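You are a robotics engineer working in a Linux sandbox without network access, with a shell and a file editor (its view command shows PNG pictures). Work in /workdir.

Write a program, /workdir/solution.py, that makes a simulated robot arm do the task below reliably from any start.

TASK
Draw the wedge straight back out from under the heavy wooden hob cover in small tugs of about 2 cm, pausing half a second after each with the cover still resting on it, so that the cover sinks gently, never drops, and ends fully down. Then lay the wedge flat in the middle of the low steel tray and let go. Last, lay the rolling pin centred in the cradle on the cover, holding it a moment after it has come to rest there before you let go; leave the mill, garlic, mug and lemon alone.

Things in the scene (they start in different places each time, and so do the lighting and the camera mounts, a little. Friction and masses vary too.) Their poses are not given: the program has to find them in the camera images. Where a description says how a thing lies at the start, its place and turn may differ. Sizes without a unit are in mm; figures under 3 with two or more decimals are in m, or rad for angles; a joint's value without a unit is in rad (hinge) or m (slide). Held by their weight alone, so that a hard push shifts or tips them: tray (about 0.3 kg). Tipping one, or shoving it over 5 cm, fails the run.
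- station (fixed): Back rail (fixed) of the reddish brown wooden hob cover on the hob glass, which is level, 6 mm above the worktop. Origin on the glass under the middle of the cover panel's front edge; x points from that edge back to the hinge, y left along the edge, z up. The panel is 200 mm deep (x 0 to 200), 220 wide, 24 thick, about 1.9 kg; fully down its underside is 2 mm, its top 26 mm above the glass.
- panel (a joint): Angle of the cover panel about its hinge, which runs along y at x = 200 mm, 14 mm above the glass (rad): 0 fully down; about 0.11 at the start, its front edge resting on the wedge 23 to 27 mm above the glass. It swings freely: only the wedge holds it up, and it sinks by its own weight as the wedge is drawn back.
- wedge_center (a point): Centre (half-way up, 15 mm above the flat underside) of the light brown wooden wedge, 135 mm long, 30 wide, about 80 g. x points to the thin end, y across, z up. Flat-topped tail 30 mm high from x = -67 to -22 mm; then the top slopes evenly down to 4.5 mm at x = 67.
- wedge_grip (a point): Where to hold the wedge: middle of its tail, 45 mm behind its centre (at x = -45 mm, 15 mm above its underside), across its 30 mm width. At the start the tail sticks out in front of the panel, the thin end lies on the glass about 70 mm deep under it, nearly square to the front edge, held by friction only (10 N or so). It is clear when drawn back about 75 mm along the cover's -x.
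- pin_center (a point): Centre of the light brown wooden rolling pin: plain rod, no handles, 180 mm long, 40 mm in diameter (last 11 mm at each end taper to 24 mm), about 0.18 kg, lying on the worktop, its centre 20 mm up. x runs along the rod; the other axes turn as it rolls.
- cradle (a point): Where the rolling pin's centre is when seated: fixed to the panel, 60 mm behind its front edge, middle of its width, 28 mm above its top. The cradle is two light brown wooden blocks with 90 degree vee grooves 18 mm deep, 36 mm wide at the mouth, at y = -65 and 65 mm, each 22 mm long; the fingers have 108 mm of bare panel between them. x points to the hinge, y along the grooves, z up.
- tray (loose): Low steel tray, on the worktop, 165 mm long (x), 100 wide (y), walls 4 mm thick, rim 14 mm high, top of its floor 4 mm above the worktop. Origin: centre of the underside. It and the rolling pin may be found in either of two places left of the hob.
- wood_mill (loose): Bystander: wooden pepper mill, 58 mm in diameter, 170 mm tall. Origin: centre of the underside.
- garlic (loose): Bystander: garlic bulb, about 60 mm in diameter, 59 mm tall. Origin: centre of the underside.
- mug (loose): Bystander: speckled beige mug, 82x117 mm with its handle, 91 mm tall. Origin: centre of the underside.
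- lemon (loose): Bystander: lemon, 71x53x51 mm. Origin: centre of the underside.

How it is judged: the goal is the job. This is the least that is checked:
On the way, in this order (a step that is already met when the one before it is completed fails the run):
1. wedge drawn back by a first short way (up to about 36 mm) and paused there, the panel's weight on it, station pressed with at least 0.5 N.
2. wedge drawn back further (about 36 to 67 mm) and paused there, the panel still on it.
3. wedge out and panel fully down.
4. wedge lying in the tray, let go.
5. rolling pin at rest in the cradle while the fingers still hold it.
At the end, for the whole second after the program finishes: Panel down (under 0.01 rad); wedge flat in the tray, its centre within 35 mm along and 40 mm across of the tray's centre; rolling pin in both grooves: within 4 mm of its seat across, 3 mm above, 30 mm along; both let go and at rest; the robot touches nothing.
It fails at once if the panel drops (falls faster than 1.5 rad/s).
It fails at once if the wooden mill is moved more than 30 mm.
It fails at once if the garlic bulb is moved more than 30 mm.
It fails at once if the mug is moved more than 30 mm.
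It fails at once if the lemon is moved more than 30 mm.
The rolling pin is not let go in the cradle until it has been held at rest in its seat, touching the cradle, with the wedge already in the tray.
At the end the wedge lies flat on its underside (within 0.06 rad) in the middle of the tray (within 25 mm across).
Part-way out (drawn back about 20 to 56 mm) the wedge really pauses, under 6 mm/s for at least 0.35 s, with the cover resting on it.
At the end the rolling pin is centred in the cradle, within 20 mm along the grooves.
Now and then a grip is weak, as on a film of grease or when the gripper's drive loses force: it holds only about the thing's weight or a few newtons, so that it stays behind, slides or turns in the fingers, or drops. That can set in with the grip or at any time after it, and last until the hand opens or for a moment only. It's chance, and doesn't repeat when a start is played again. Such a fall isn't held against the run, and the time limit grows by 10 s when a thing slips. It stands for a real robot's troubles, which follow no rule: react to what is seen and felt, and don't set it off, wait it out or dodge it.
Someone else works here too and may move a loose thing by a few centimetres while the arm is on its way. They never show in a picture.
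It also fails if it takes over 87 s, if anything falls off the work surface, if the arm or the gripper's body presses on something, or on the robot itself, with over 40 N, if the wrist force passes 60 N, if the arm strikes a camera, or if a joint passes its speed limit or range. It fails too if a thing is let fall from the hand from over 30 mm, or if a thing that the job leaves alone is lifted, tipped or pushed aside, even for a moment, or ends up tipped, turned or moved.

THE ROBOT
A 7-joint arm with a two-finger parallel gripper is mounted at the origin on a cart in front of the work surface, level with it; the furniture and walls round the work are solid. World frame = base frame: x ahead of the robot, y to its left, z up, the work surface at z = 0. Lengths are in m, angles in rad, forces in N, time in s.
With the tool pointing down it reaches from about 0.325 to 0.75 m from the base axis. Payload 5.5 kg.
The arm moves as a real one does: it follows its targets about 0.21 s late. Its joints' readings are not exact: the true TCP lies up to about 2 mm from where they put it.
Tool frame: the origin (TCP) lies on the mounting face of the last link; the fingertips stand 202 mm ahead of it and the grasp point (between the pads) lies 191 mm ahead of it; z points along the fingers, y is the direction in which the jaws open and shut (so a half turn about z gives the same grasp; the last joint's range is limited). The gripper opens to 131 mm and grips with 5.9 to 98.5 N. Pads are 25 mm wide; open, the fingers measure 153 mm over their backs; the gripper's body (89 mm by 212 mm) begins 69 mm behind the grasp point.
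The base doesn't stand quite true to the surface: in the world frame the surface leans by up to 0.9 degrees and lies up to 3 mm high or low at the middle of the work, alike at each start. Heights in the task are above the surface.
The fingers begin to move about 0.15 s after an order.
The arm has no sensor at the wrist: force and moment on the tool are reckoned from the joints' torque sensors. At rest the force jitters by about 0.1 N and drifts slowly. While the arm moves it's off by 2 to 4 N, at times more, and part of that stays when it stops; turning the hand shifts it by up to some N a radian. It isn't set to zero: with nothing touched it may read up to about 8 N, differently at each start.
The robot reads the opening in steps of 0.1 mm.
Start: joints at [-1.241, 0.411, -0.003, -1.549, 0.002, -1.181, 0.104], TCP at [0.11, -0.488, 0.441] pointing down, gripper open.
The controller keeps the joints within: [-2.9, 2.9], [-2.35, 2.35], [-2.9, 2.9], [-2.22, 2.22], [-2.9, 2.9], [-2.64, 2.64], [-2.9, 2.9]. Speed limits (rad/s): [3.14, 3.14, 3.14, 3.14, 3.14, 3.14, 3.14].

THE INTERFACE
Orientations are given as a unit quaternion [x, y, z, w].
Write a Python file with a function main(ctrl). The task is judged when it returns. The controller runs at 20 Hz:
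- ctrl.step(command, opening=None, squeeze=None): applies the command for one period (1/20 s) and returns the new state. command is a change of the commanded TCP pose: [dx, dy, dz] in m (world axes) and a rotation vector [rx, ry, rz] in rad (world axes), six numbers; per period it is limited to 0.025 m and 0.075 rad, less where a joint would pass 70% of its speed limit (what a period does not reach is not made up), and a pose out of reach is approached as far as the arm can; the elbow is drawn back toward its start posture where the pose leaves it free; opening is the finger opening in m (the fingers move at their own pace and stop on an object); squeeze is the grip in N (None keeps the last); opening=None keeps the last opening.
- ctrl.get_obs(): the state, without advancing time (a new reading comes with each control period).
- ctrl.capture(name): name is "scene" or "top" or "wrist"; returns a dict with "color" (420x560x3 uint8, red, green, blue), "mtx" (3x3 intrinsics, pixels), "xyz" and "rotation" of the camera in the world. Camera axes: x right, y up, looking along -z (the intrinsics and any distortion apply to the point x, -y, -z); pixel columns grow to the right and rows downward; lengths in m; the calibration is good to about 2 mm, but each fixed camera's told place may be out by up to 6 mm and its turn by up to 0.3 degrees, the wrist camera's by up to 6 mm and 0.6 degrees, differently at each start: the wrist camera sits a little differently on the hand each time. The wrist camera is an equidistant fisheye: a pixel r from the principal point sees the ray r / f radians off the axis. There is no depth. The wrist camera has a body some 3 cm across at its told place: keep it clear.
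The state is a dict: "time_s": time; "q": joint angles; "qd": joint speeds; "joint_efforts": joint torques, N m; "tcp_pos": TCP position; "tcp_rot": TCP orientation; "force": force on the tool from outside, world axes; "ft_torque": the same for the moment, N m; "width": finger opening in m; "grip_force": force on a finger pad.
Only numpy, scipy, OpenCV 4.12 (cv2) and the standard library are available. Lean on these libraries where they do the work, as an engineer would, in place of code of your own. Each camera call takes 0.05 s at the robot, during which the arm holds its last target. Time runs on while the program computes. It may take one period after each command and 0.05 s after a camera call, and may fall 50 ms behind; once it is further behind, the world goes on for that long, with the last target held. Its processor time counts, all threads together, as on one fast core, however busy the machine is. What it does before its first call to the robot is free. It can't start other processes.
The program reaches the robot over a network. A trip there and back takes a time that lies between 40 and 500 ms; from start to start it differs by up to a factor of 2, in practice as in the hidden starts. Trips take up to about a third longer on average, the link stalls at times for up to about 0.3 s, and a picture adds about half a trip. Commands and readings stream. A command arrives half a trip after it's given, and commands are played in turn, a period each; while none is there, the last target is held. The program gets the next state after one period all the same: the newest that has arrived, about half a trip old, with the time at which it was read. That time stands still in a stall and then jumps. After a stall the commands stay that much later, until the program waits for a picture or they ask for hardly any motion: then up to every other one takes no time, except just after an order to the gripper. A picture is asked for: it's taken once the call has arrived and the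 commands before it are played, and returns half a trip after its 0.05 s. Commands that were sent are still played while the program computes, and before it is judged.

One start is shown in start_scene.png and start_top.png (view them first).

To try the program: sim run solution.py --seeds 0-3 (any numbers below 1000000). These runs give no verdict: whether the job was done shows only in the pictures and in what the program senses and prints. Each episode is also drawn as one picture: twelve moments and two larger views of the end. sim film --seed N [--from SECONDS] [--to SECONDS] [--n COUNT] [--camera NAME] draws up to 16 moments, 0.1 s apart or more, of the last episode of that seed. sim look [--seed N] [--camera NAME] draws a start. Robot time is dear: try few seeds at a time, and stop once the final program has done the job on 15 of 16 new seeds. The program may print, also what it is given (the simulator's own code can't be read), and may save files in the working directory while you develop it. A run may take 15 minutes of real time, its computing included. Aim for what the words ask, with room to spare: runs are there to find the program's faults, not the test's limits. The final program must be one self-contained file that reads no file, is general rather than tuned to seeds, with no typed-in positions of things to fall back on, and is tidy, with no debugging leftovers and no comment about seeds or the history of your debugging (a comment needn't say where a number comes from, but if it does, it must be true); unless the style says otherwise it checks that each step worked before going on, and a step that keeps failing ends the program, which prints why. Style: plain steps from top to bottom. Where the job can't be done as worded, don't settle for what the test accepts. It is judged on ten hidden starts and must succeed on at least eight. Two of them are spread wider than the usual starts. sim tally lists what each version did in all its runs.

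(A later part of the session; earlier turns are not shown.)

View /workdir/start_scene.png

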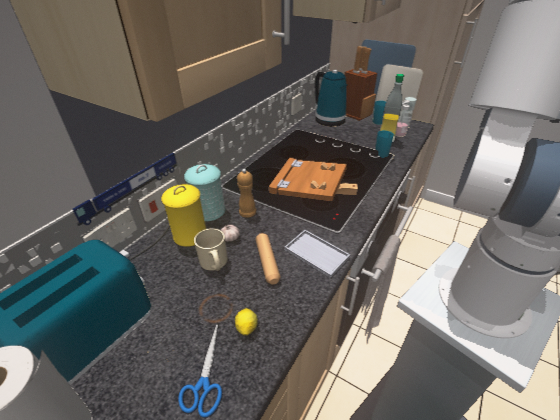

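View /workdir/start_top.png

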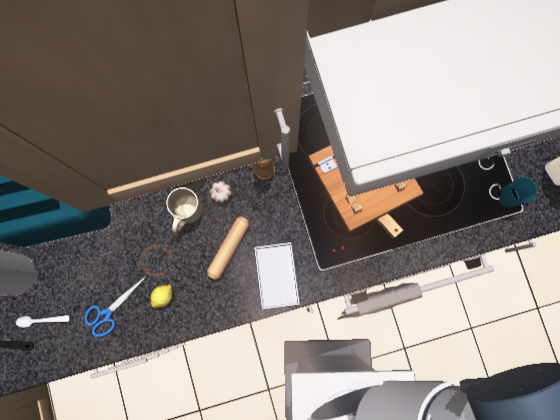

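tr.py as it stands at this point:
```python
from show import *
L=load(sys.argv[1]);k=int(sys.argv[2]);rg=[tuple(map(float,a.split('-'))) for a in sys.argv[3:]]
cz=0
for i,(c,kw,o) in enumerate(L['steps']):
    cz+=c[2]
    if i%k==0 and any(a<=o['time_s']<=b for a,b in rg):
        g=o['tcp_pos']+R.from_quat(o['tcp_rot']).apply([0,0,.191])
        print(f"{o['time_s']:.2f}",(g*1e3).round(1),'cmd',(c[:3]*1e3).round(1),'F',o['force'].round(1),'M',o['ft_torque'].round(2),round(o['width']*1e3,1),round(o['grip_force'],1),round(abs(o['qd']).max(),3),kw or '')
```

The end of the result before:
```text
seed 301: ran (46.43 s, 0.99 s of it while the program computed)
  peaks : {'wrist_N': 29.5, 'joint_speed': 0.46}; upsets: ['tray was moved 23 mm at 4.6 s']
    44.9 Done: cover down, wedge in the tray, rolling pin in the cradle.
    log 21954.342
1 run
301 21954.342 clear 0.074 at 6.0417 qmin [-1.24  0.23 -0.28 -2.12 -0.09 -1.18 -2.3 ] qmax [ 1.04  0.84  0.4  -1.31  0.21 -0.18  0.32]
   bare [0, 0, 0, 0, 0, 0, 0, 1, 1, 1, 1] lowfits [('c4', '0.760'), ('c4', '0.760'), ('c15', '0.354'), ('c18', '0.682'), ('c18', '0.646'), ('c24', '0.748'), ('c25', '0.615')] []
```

```bash
cd /workdir && sed -n 339,692p solution.py
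```

```bash
cd /workdir && python3 tr.py 21954.342 2 37-44.9
```

```text
    for level in THRESHOLDS:
        fits.append(measure_loose(view, view.steel / level, TRAY, guess, 0.001))
        if fits[-1][1] > 0.85:
            break
    tray, agreement = best_of(fits)
    return tray if agreement > 0.55 else None


def measure_roll(view, station, guess):
    """Pose of the loose wedge and the side it lies on, as in rolled_wedge()."""
    colour, spread = view.pale_wood(station), dict(x=0.005, y=0.005, z=0.002, yaw=0.1)
    fits = {side: fit_outline(view, colour, [rolled_wedge(side)], guess, spread, (24, 12, 6, 3)) for side in (0, 1, -1)}
    side = max(fits, key=lambda side: fits[side][1] - 0.1 * abs(side))
    return fits[side][0] if side else guess, side


def bare_length(view, frame, xs, z):
    """How much of a line along a thing's length, from xs[0] on, shows no wood."""
    line = apply(frame, grid(xs, (-0.009, -0.007, 0.007, 0.009), z))
    wooden = (sample(view.wood, view.project(line)) > 1).mean(axis=0) >= 0.5
    return abs((xs[wooden.argmax()] if wooden.any() else xs[-1]) - xs[0])


# ---------------------------------------------------------------- robot

PERIOD = 0.05
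TOOL = pose(z=0.191, roll=np.pi)  # the tool frame in the hand frame
WRIST = pose(z=0.376)             # the arm's wrist in the hand frame
SHOULDER = pose(z=0.358)
FOLDED_REACH = 0.372              # the elbow's range keeps the wrist about this far from the shoulder
BODY_ROW = 300                    # the gripper's body fills the wrist picture below this row
TRAVEL_HEIGHT = 0.085
OPENING = 0.055
FIRM, LIGHT, LOOSE = 30.0, 16.0, 7.0  # grip forces


def within_reach(hand, margin=0.0):
    """The hand pose, moved away from the base as far as the elbow's range demands."""
    x, y, z = (hand @ WRIST - SHOULDER)[:3, 3]
    lack = max(np.sqrt(max((FOLDED_REACH + margin) ** 2 - z ** 2, 0)) / np.hypot(x, y) - 1, 0)
    return pose(lack * x, lack * y) @ hand


def lean_for(*grips):
    """Backward lean of the hand at these grips: as much as the elbow's range allows, up to 15 degrees.

    Leaning keeps the arm's wide wrist away from the wall cupboard.
    """
    for angle in np.arange(0.26, -0.2, -0.02):
        lean = pose(pitch=-angle)
        if all(distance(grip @ lean @ WRIST, SHOULDER) > FOLDED_REACH + 0.008 for grip in grips):
            break
    return lean


class Robot:
    """Moves the hand frame: origin at the grasp point, x as the tool's, z back toward the wrist."""

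    def __init__(self, ctrl):
        self.ctrl = ctrl
        self.state = ctrl.get_obs()
        self.target = self.hand()
        self.told_mount = self.true_mount = None

    def hand(self):
        tool = pose(*self.state["tcp_pos"])
        tool[:3, :3] = Rotation.from_quat(self.state["tcp_rot"]).as_matrix()
        return tool @ inv(TOOL)

    def force(self):
        return np.array(self.state["force"])

    def holds(self, shape):
        return abs(self.state["width"] - np.ptp(shape[:, 1])) < 0.004

    def step(self, target, **fingers):
        """Command one period. Returns whether a new reading came with it."""
        shift = (target @ TOOL - self.target @ TOOL)[:3, 3]
        before = self.state["time_s"]
        self.state = self.ctrl.step(np.r_[shift, turn_between(self.target, target)], **fingers)
        self.target = target
        return self.state["time_s"] > before

    def wait(self, seconds):
        """Hold the target for this long, counting only periods that bring a new reading."""
        periods = round(seconds / PERIOD)
        while periods > 0:
            periods -= self.step(self.target)

    def move(self, goal, speed=0.25, stop=lambda: False):
        """Straight, smooth move at a mean speed. Returns False if stop() cut it short."""
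        start = self.target
        way, turn = distance(start, goal), turn_between(start, goal)
        sweep = max(way, distance(start @ WRIST, goal @ WRIST))
        twist = abs(turn[2] - bearing_of(goal @ WRIST) + bearing_of(start @ WRIST))  # of the last joint
        duration = max(way / speed, sweep / 0.25, np.sqrt(sweep / 0.25), twist / 0.85)
        for share in 0.5 - 0.5 * np.cos(np.linspace(0, np.pi, int(duration / PERIOD) + 2)[1:]):
            # The elbow lags in a long swing and then needs more room.
            self.step(within_reach(between(start, goal, share), 0.07 * way * np.sin(np.pi * share)))
            if stop():
                return False
        return True

    def settle(self):
        """Wait until the hand has all but stopped. If it has fallen short, go on from where it really is."""
        self.wait(0.2)
        for count in range(15):
            before = self.hand()
            self.wait(0.1)
            if distance(before, self.hand()) < 0.0008:
                if distance(self.hand(), self.target) < 0.004:
                    return
                if count > 5:
                    break
        self.target = self.hand()

    def pause(self, seconds):
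        """Hold the target until the hand has been seen to stand still for this long."""
        self.wait(0.2)
        since = self.state["time_s"]
        for _ in range(40):
            before = self.hand()
            self.wait(0.1)
            if distance(before, self.hand()) > 0.00035:
                since = self.state["time_s"]
            elif self.state["time_s"] - since > seconds - PERIOD / 2:
                return
        raise Failed("the hand does not come to rest")

    def pushed_up(self, limit):
        """A stop test that fires when something pushes the hand up by limit more than it does now."""
        before = self.force()[2]
        return lambda: self.force()[2] - before > limit

    def give_way(self, ease=0.0):
        """Take back the part of a descent that the hand could not follow, and ease more."""
        self.step(at_height(self.target, min(self.hand()[2, 3] + ease, self.target[2, 3] + 0.02)))

    def creep(self, target):
        """One period of a move by feel: it does not run on while the readings stall."""
        if not self.step(target):
            self.wait(PERIOD)

    def touch_down(self, lowest, touched, ease=0.002):
        """Sink slowly until touched() fires, at most to the lowest height, then ease off."""
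        while not touched() and self.target[2, 3] > lowest:
            self.creep(pose(z=-0.00025) @ self.target)
        self.give_way(ease)

    def nestle(self, free, across, hold):
        """Press down lightly and yield along across until nothing pushes the hand either way.

        free is the force reading with nothing touched. Returns whether the hand then came to
        rest, pressing, for the time hold.
        """
        up = np.array([0.0, 0.0, 1.0])
        start, drift, rest, since = self.target, np.zeros(3), self.hand(), self.state["time_s"]
        for _ in range(110):
            bearing, aside = (self.force() - free) @ up, (self.force() - free) @ across
            if bearing < 3 or abs(aside) > 0.3 * bearing or distance(self.hand(), rest) > 0.001:
                rest, since = self.hand(), self.state["time_s"]
            elif self.state["time_s"] - since > hold:
                return True
            shift = np.clip(5e-5 * (bearing - 10) * up + 1.2e-4 * aside * across, -0.0015, 0.0015)
            drift = np.clip(drift + 1.5 * PERIOD * shift, -0.004, 0.004)
            self.creep(pose(*drift + shift) @ start)
        return False

    def set_fingers(self, opening, squeeze=None):
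        """Order the fingers and wait until they have arrived or press on something."""
        self.step(self.target, opening=opening, squeeze=squeeze)
        for _ in range(30):
            before = self.state["width"]
            self.wait(PERIOD)
            width = self.state["width"]
            pressing = opening < width and self.state["grip_force"] > 0.3
            if abs(width - opening) < 0.002 or pressing and abs(width - before) < 0.0003:
                break

    def calibrate_wrist_camera(self):
        """Find where the camera really sits on the hand from the outline of the blue pads."""
        view = View(self.ctrl.capture("wrist"), fisheye=True)
        view.hidden[BODY_ROW:] = 1
        self.told_mount = relative(self.hand(), view.camera)
        half = self.state["width"] / 2
        pads = [apply(relative(self.told_mount, TOOL),
                      box((-0.0112, 0.0112), (side * (half - 0.0004), side * (half + 0.0026)), (0.1525, 0.1985)))
                for side in (-1, 1)]
        spread = dict(x=0.004, y=0.004, z=0.004, yaw=0.005, pitch=0.005, roll=0.005)
        blue = cv2.morphologyEx(view.rgb[..., 2] - view.rgb[..., 0] + 3, cv2.MORPH_CLOSE, np.ones((1, 5))) / 12
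        fitted, agreement = fit_outline(view, blue, pads, view.camera, spread, (20, 10, 4, 3))
        if agreement < 0.6:
            raise Failed("the wrist camera does not show the finger pads")
        self.true_mount = self.told_mount @ relative(fitted, view.camera)

    def look(self):
        """A wrist picture with the corrected camera pose, the hand's pose, and the gripper masked out."""
        view = View(self.ctrl.capture("wrist"), fisheye=True)
        self.state = self.ctrl.get_obs()
        view.hand = view.camera @ inv(self.told_mount)
        view.camera = view.hand @ self.true_mount
        view.hidden[BODY_ROW:] = 1
        half = self.state["width"] / 2
        for side in (-1, 1):
            finger = box((-0.013, 0.013), (side * (half - 0.001), side * (half + 0.012)), (-0.011, 0.069))
            view = view.without(finger, view.hand)
        return view


# ---------------------------------------------------------------- handling

TRIES = 4


def rise(robot):
    if robot.target[2, 3] < TRAVEL_HEIGHT - 0.003:
        robot.move(at_height(robot.target, TRAVEL_HEIGHT), 0.1)


def look_over(robot, frame):
    """Bring the empty hand over a place and take a wrist picture."""
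    above = at_height(frame, max(TRAVEL_HEIGHT + 0.01, frame[2, 3] + 0.05))
    robot.move(above @ lean_for(above))
    robot.settle()
    return robot.look()


def let_go(robot):
    """Open the fingers and lift them clear of what they held."""
    robot.set_fingers(OPENING)
    robot.move(pose(z=0.045) @ robot.target, 0.1)


def close_on(robot, grip, shape, squeeze):
    """Sink onto a grip and close the fingers. On a knock or a miss, back off and return False."""
    if robot.move(grip, 0.045, robot.pushed_up(8.0)):
        robot.settle()
        robot.set_fingers(0.0, squeeze)
        robot.wait(0.1)
        if robot.holds(shape):
            return True
    print("The grip missed; looking again.")
    robot.give_way()
    let_go(robot)
    return False


def set_down(robot, height):
    """Lower a thing that has turned in the fingers until it lies level, and let go.

    height is about where the hand will then be.
    """
    robot.step(robot.target, squeeze=LOOSE)
    robot.settle()
    touched = robot.pushed_up(6.0)
    if robot.state["width"] > 0.010:
        robot.move(at_height(robot.target, height + 0.010), 0.03, touched)
        robot.touch_down(height - 0.006, touched)
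    let_go(robot)


def find_fallen(robot, first_scene, station, shape, guess):
    """Rough pose of a wooden thing that lies where the scene camera saw no such wood at first, or None."""
    scene, size = View(robot.ctrl.capture("scene")), np.ptp(shape, axis=0)
    new_wood = scene.pale_wood(station) * (first_scene.pale_wood(station) < 1)
    found, score = find_rectangle(scene, new_wood, size[:2], np.r_[guess[:2, 3], size[2] / 2], 0.35, 0.005)
    if on_cover(station, found):
        centre = np.r_[found[:2, 3], station[2, 3] + 0.026 + size[2] / 2]
        found, score = find_rectangle(scene, new_wood, size[:2], centre, 0.1, 0.005)
    return facing_like(guess, found) if score > 0.4 else None


def locate(robot, first_scene, station, shape, guess, name):
    """Exact pose of the wedge or the pin. If it is not near the guess, search all round."""
    for attempt in range(TRIES + 1):
        if not 0.33 < norm(guess[:2, 3]) < 0.76:
            raise Failed(f"the {name} lies out of reach")
        if shape is PIN and np.cos(yaw_of(guess) - bearing_of(guess)) < -0.85:
            guess = guess @ pose(yaw=np.pi)  # the last joint's range
        stand_back = pose(roll=-0.17) if on_cover(station, guess) else pose(-0.06)
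        view = look_over(robot, guess @ pose(-0.01 * attempt) @ stand_back)
        found, agreement = measure_loose(view, view.pale_wood(station), shape, guess, 0.002)
        if agreement < 0.55:
            found = find_fallen(robot, first_scene, station, shape, guess)
        elif distance(found, guess) < 0.05:
            return found
        guess = guess if found is None else found
    raise Failed(f"the {name} is not to be seen lying flat anywhere")


def pick_up(robot, station, shape, place, grip, lean):
    """Check from just above that a thing is still in its place, and grip it.

    Returns its pose in the hand, or None if it has moved or the grip missed.
    """
    robot.move(pose(z=0.045) @ place @ grip @ lean)
    robot.settle()
    view = robot.look()
    seen, agreement = fit_outline(view, view.pale_wood(station), [shape], place, dict(x=0.005, y=0.005, yaw=0.05))
    if agreement < 0.4 or distance(seen, place) > 0.005 or not close_on(robot, seen @ grip @ lean, shape, FIRM):
        return None
    along, _, up = relative(robot.hand() @ inv(lean), seen)[:3, 3]
    return inv(lean) @ pose(along, 0, up)  # the jaws have centred it and turned it square


# ---------------------------------------------------------------- steps

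def find_station(scene, top):
    """Rough poses of the station and the wedge: the cover's front is where the wedge sticks out."""
    cover, score = find_rectangle(scene, scene.red_wood, (0.24, 0.25), top.aim(0.035), 0.5, 0.006)
    if score < 0.4:
        raise Failed("the hob cover is not to be seen")
    sides = [at_height(cover @ pose(yaw=quarter * np.pi / 2) @ pose(-0.12), GLASS_HEIGHT) for quarter in range(4)]
    facing_robot = [side for side in sides if side[:2, 0] @ side[:2, 3] > 0]
    station = max(facing_robot, key=lambda side: find_tail((scene, top), side)[0])
    for view in (scene, top):
        station, _ = fit_outline(view, view.wood, [panel_shape(0.07)], station,
                                 dict(x=0.02, y=0.02, yaw=0.1), (8, 4, 2))
    score, wedge = find_tail((scene, top), station)
    if score < 0.25:
        raise Failed("no wedge is to be seen at the cover's edge")
    return station, wedge


def find_on_worktop(top, colour, shape, name):
    """Rough pose of the tray or the pin."""
    size = np.ptp(shape, axis=0)
    found, score = best_of(find_rectangle(top, colour / level, size[:2], top.aim(size[2] / 2), 0.45, 0.005)
                           for level in THRESHOLDS)
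    if score < 0.55:
        raise Failed(f"the {name} is not to be seen")
    return at_height(found, -shape[:, 2].min())


def measure_cover(robot, station, wedge):
    """Exact poses of the station and the wedge from rough ones."""
    robot.step(robot.target, opening=OPENING)
    spread = dict(x=0.01, y=0.01, z=0.003, yaw=0.05)
    for attempt in range(TRIES):
        view = look_over(robot, between(station, wedge, 0.6) @ pose(-0.085 - 0.015 * attempt))
        found, tail = station, wedge
        for _ in range(2):  # each depends on the other: the wedge's depth sets the panel's angle
            found = measure_station(view, found, wedge_depth(found, tail), spread)
            tail = None if found is None else measure_tail(view, found, tail)
            if tail is None:
                break
        else:
            return found, tail
    raise Failed("the cover and the wedge cannot be made out from close by")


def grip_wedge_tail(robot, station, wedge, tray):
    """Grip the wedge where it sticks out from under the cover. Returns the wedge's pose."""
    for _ in range(TRIES):
```

```text
37.09 [565.9 -48.8  89.9] cmd [ 4.5  2.7 -0.2] F [ 2.1 -0.4  1.9] M [-0.48  0.53  0.18] 39.6 30.0 0.295 
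37.19 [581.7 -39.   89.8] cmd [ 3.1  1.9 -0.2] F [ 2.5 -0.3  2.1] M [-0.55  0.63  0.16] 39.6 30.0 0.28 
37.29 [595.6 -30.5  89.8] cmd [ 1.4  0.8 -0.1] F [2.2 0.2 2. ] M [-0.56  0.6   0.08] 39.6 30.0 0.242 
37.54 [616.2 -17.4  89.9] cmd [0. 0. 0.] F [ 2.2 -0.3  1.6] M [-0.56  0.53  0.15] 39.6 30.0 0.082 
37.64 [618.6 -15.5  90.2] cmd [0. 0. 0.] F [ 2.3 -0.2  1.8] M [-0.57  0.62  0.17] 39.6 30.0 0.033 
37.74 [619.9 -14.5  90.5] cmd [0. 0. 0.] F [ 2.1 -1.   1.2] M [-0.6   0.56  0.22] 39.6 30.0 0.027 
37.84 [620.8 -12.8  90.7] cmd [0. 0. 0.] F [2.2 0.4 1.2] M [-0.51  0.52  0.15] 39.6 30.0 0.05 
38.11 [621.  -15.2  90.4] cmd [ 0.  -0.  -0.4] F [ 2.2 -0.3  1.5] M [-0.58  0.59  0.16] 39.6 30.0 0.035 
38.20 [621.  -15.2  90.3] cmd [ 0.  -0.1 -1.9] F [ 2.4 -0.4  1.5] M [-0.57  0.55  0.16] 39.6 30.0 0.017 
38.30 [620.7 -15.4  90.1] cmd [ 0.  -0.1 -2.8] F [ 2.3 -0.5  1.9] M [-0.57  0.58  0.18] 39.6 30.0 0.033 
38.40 [619.8 -15.6  88.4] cmd [ 0.  -0.1 -2.8] F [ 2.3 -0.8  2.3] M [-0.57  0.6   0.22] 39.6 30.0 0.048 
38.50 [619.5 -15.7  84.3] cmd [ 0.  -0.1 -1.9] F [ 2.1 -1.1  2.2] M [-0.58  0.66  0.31] 39.6 30.0 0.098 
38.60 [620.  -15.8  79.3] cmd [ 0.  -0.  -0.4] F [ 1.6 -1.3  1.7] M [-0.59  0.64  0.32] 39.6 30.0 0.083 
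38.70 [620.2 -16.   74.6] cmd [0. 0. 0.] F [ 2.1 -1.2  2.1] M [-0.61  0.72  0.31] 39.7 16.0 0.066 
38.80 [619.9 -16.1  71.4] cmd [0. 0. 0.] F [ 1.9 -1.2  2.2] M [-0.63  0.76  0.31] 39.7 16.0 0.04 
38.90 [619.6 -16.   70. ] cmd [0. 0. 0.] F [ 1.9 -1.4  2.4] M [-0.61  0.75  0.32] 39.7 16.0 0.036 
39.00 [619.1 -15.9  69.5] cmd [ 0.   0.  -0.3] F [ 1.6 -1.2  2.2] M [-0.6   0.77  0.33] 39.7 16.0 0.036 
39.11 [619.7 -16.1  69.6] cmd [ 0.   0.  -0.2] F [ 1.8 -1.1  2.3] M [-0.61  0.71  0.27] 39.7 16.0 0.033 
39.20 [619.9 -16.1  69.5] cmd [ 0.   0.  -0.3] F [ 1.9 -1.1  2.2] M [-0.6   0.71  0.27] 39.7 16.0 0.032 
39.30 [619.9 -16.1  69.1] cmd [ 0.   0.  -0.3] F [ 1.8 -1.1  2. ] M [-0.59  0.67  0.29] 39.7 16.0 0.03 
39.40 [619.8 -16.1  68.6] cmd [ 0.   0.  -0.3] F [ 1.9 -1.1  2. ] M [-0.59  0.68  0.3 ] 39.7 16.0 0.03 
39.50 [619.9 -16.1  68.1] cmd [ 0.   0.  -0.3] F [ 1.9 -1.2  2.1] M [-0.6   0.69  0.28] 39.7 16.0 0.027 
39.60 [620.  -16.1  67.6] cmd [ 0.   0.  -0.3] F [ 1.8 -1.   2. ] M [-0.59  0.67  0.26] 39.7 16.0 0.027 
39.70 [620.  -16.1  67.1] cmd [ 0.   0.  -0.3] F [ 1.9 -1.   2.1] M [-0.59  0.68  0.28] 39.7 16.0 0.026 
39.80 [620.  -16.1  66.7] cmd [ 0.   0.  -0.3] F [ 1.8 -1.   2.1] M [-0.6   0.68  0.29] 39.7 16.0 0.026 
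39.90 [620.  -16.1  66.2] cmd [ 0.   0.  -0.3] F [ 1.7 -1.   2. ] M [-0.6   0.67  0.26] 39.7 16.0 0.024 
40.00 [620.  -16.1  65.7] cmd [ 0.   0.  -0.3] F [ 1.7 -1.1  1.9] M [-0.59  0.66  0.28] 39.7 16.0 0.023 
40.10 [620.  -16.1  65.2] cmd [ 0.   0.  -0.3] F [ 1.5 -1.   2. ] M [-0.6   0.68  0.26] 39.7 16.0 0.022 
40.20 [620.  -16.1  64.7] cmd [ 0.   0.  -0.3] F [ 1.6 -1.   2.1] M [-0.61  0.68  0.24] 39.7 16.0 0.021 
40.30 [620.  -16.1  64.2] cmd [ 0.   0.  -0.3] F [ 1.6 -0.8  2.1] M [-0.59  0.67  0.24] 39.7 16.0 0.02 
40.41 [620.  -16.1  63.6] cmd [ 0.   0.  -0.3] F [ 1.6 -0.7  2.3] M [-0.59  0.68  0.21] 39.7 16.0 0.019 
40.50 [620.  -16.2  63.2] cmd [ 0.   0.  -0.3] F [ 1.6 -0.8  2.1] M [-0.59  0.67  0.21] 39.7 16.0 0.018 
40.61 [620.  -16.2  62.6] cmd [ 0.   0.  -0.3] F [ 1.6 -0.5  1.8] M [-0.6   0.65  0.16] 39.7 16.0 0.018 
40.70 [620.  -16.2  62.2] cmd [ 0.   0.  -0.3] F [ 1.6 -0.5  1.8] M [-0.6   0.65  0.18] 39.7 16.0 0.017 
40.80 [620.  -16.2  61.7] cmd [ 0.   0.  -0.3] F [ 1.6 -0.8  1.8] M [-0.59  0.63  0.23] 39.7 16.0 0.017 
40.90 [620.  -16.2  61.2] cmd [ 0.   0.  -0.3] F [ 1.5 -0.9  1.6] M [-0.59  0.62  0.21] 39.7 16.0 0.016 
41.01 [620.  -16.2  60.6] cmd [ 0.   0.  -0.3] F [ 1.3 -0.8  2. ] M [-0.61  0.64  0.18] 39.7 16.0 0.014 
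41.10 [620.  -16.2  60.2] cmd [ 0.   0.  -0.3] F [ 1.3 -0.7  3.1] M [-0.55  0.68  0.21] 39.7 16.0 0.014 
41.20 [620.1 -16.1  59.9] cmd [ 0.   0.  -0.3] F [ 0.9 -0.3  5.3] M [-0.41  0.75  0.21] 39.7 16.0 0.013 
41.30 [620.2 -16.1  59.7] cmd [-0.2 -0.1 -0.2] F [-0.4 -0.4  9.9] M [-0.06  1.02  0.22] 39.7 16.0 0.013 
41.40 [620.2 -16.1  59.7] cmd [-0.1 -0.1  0.1] F [-1.3 -0.4 11.8] M [0.1  1.2  0.29] 39.7 16.0 0.014 
41.50 [620.2 -16.1  59.7] cmd [-0. -0. -0.] F [-1.2 -0.2 10.2] M [-0.01  1.17  0.28] 39.7 16.0 0.011 
41.59 [620.2 -16.1  59.7] cmd [ 0.  0. -0.] F [-0.6 -0.1  9.1] M [-0.06  1.04  0.24] 39.7 16.0 0.012 
41.70 [620.2 -16.1  59.8] cmd [ 0.   0.  -0.1] F [-0.2  0.2  7.6] M [-0.12  0.94  0.2 ] 39.7 16.0 0.01 
41.80 [620.2 -16.1  59.8] cmd [ 0.   0.  -0.1] F [0.2 0.3 6.6] M [-0.13  0.86  0.15] 39.7 16.0 0.012 
41.90 [620.3 -16.3  59.8] cmd [-0.  -0.  -0.1] F [0.6 0.1 5.5] M [-0.26  0.77  0.14] 39.7 16.0 0.011 
42.00 [620.3 -16.5  59.9] cmd [-0.  -0.  -0.1] F [ 0.7 -0.1  4.4] M [-0.38  0.74  0.17] 39.7 16.0 0.011 
42.10 [620.3 -16.6  60. ] cmd [-0. -0. -0.] F [ 1.2 -0.3  3.6] M [-0.52  0.65  0.16] 39.7 16.0 0.011 
42.20 [620.3 -16.7  60.1] cmd [ 0.  0. -0.] F [ 1.7 -0.7  3. ] M [-0.57  0.56  0.15] 39.7 16.0 0.009 
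42.30 [620.3 -16.7  60.1] cmd [ 0.  0. -0.] F [ 1.8 -0.8  3.3] M [-0.6   0.5   0.15] 39.7 16.0 0.009 
42.40 [620.3 -16.6  59.9] cmd [0. 0. 0.] F [ 2.2 -1.1  4.8] M [-0.52  0.41  0.13] 39.7 16.0 0.009 
42.50 [620.3 -16.6  59.9] cmd [0. 0. 0.] F [ 2.2 -1.2  6. ] M [-0.48  0.38  0.1 ] 39.7 16.0 0.008 
42.60 [620.4 -16.6  59.8] cmd [0. 0. 0.] F [ 2.5 -1.2  6.7] M [-0.46  0.3   0.06] 39.7 16.0 0.007 
42.69 [620.4 -16.6  59.8] cmd [ 0.  0. -0.] F [ 3.  -1.6  7.1] M [-0.46  0.24  0.03] 39.7 16.0 0.008 
42.80 [620.3 -16.6  59.8] cmd [ 0.  0. -0.] F [ 3.4 -1.6  7.7] M [-0.46  0.14  0.  ] 39.7 16.0 0.007 
42.91 [620.3 -16.5  59.8] cmd [ 0.  0. -0.] F [ 3.7 -1.8  8.1] M [-0.44  0.06 -0.04] 39.7 16.0 0.006 
43.00 [620.3 -16.5  59.8] cmd [0. 0. 0.] F [ 3.8 -1.8  8.6] M [-0.42  0.03 -0.05] 39.7 16.0 0.007 
43.10 [620.3 -16.5  59.8] cmd [-0. -0. -0.] F [ 3.7 -2.   8.7] M [-0.42  0.06 -0.04] 39.7 16.0 0.007 
43.20 [620.3 -16.5  59.8] cmd [ 0.  0. -0.] F [ 3.7 -1.8  8.7] M [-0.42  0.07 -0.07] 39.7 16.0 0.006 
43.30 [620.3 -16.5  59.8] cmd [-0. -0. -0.] F [ 3.7 -1.8  8.8] M [-0.43  0.07 -0.04] 39.7 16.0 0.006 
43.40 [620.4 -16.5  59.8] cmd [0. 0. 0.] F [ 3.5 -1.9  8.6] M [-0.42  0.07 -0.05] 39.7 16.0 0.006 {'opening': 0.055, 'squeeze': None}
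43.50 [620.4 -16.5  59.8] cmd [0. 0. 0.] F [ 3.5 -1.7  8.9] M [-0.41  0.09 -0.04] 39.7 16.0 0.006 
43.60 [619.9 -16.4  59.6] cmd [0. 0. 0.] F [ 2.1 -1.2  3.7] M [-0.48  0.54  0.2 ] 41.4 0.0 0.036 
43.70 [618.8 -15.7  58.8] cmd [0. 0. 0.] F [ 1.8 -0.8  2.9] M [-0.45  0.54  0.25] 52.9 0.0 0.006 
43.80 [618.7 -15.9  58.8] cmd [0.  0.  1.4] F [ 1.7 -0.8  2.7] M [-0.47  0.56  0.23] 54.7 0.0 0.006 
43.90 [618.8 -16.   58.9] cmd [0. 0. 6.] F [ 1.8 -0.8  2.5] M [-0.45  0.52  0.23] 54.9 0.0 0.006 
44.00 [619.1 -16.   59.1] cmd [0.  0.  7.8] F [ 2.  -0.8  2.1] M [-0.46  0.46  0.2 ] 55.0 0.0 0.042 
44.10 [616.9 -15.4  61. ] cmd [0. 0. 6.] F [ 1.8 -0.7  0.4] M [-0.47  0.46  0.26] 55.0 0.0 0.166 
44.20 [617.4 -15.8  72.6] cmd [0.  0.  1.4] F [ 2.1 -0.1  0.8] M [-0.43  0.29  0.15] 55.0 0.0 0.22 
44.30 [619.8 -16.9  88.4] cmd [-0.5  0.7  2.3] F [ 2.5 -0.2  2.6] M [-0.41  0.35  0.12] 55.0 0.0 0.206 
44.40 [620.7 -17.3  99.2] cmd [0. 0. 0.] F [3.1 0.4 2.6] M [-0.4   0.31  0.04] 55.0 0.0 0.119 
44.50 [619.4 -17.  104. ] cmd [0. 0. 0.] F [3.  0.2 1.8] M [-0.42  0.34  0.1 ] 55.0 0.0 0.076 
44.60 [618.8 -16.7 106.9] cmd [0. 0. 0.] F [2.9 0.7 2.5] M [-0.45  0.44 -0.03] 55.0 0.0 0.031 
44.70 [618.6 -16.  108.1] cmd [0. 0. 0.] F [2.5 0.6 2.2] M [-0.46  0.47 -0.02] 55.0 0.0 0.014 
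44.80 [618.5 -15.6 108.4] cmd [0. 0. 0.] F [2.6 0.8 2.1] M [-0.46  0.45 -0.04] 55.0 0.0 0.004
```

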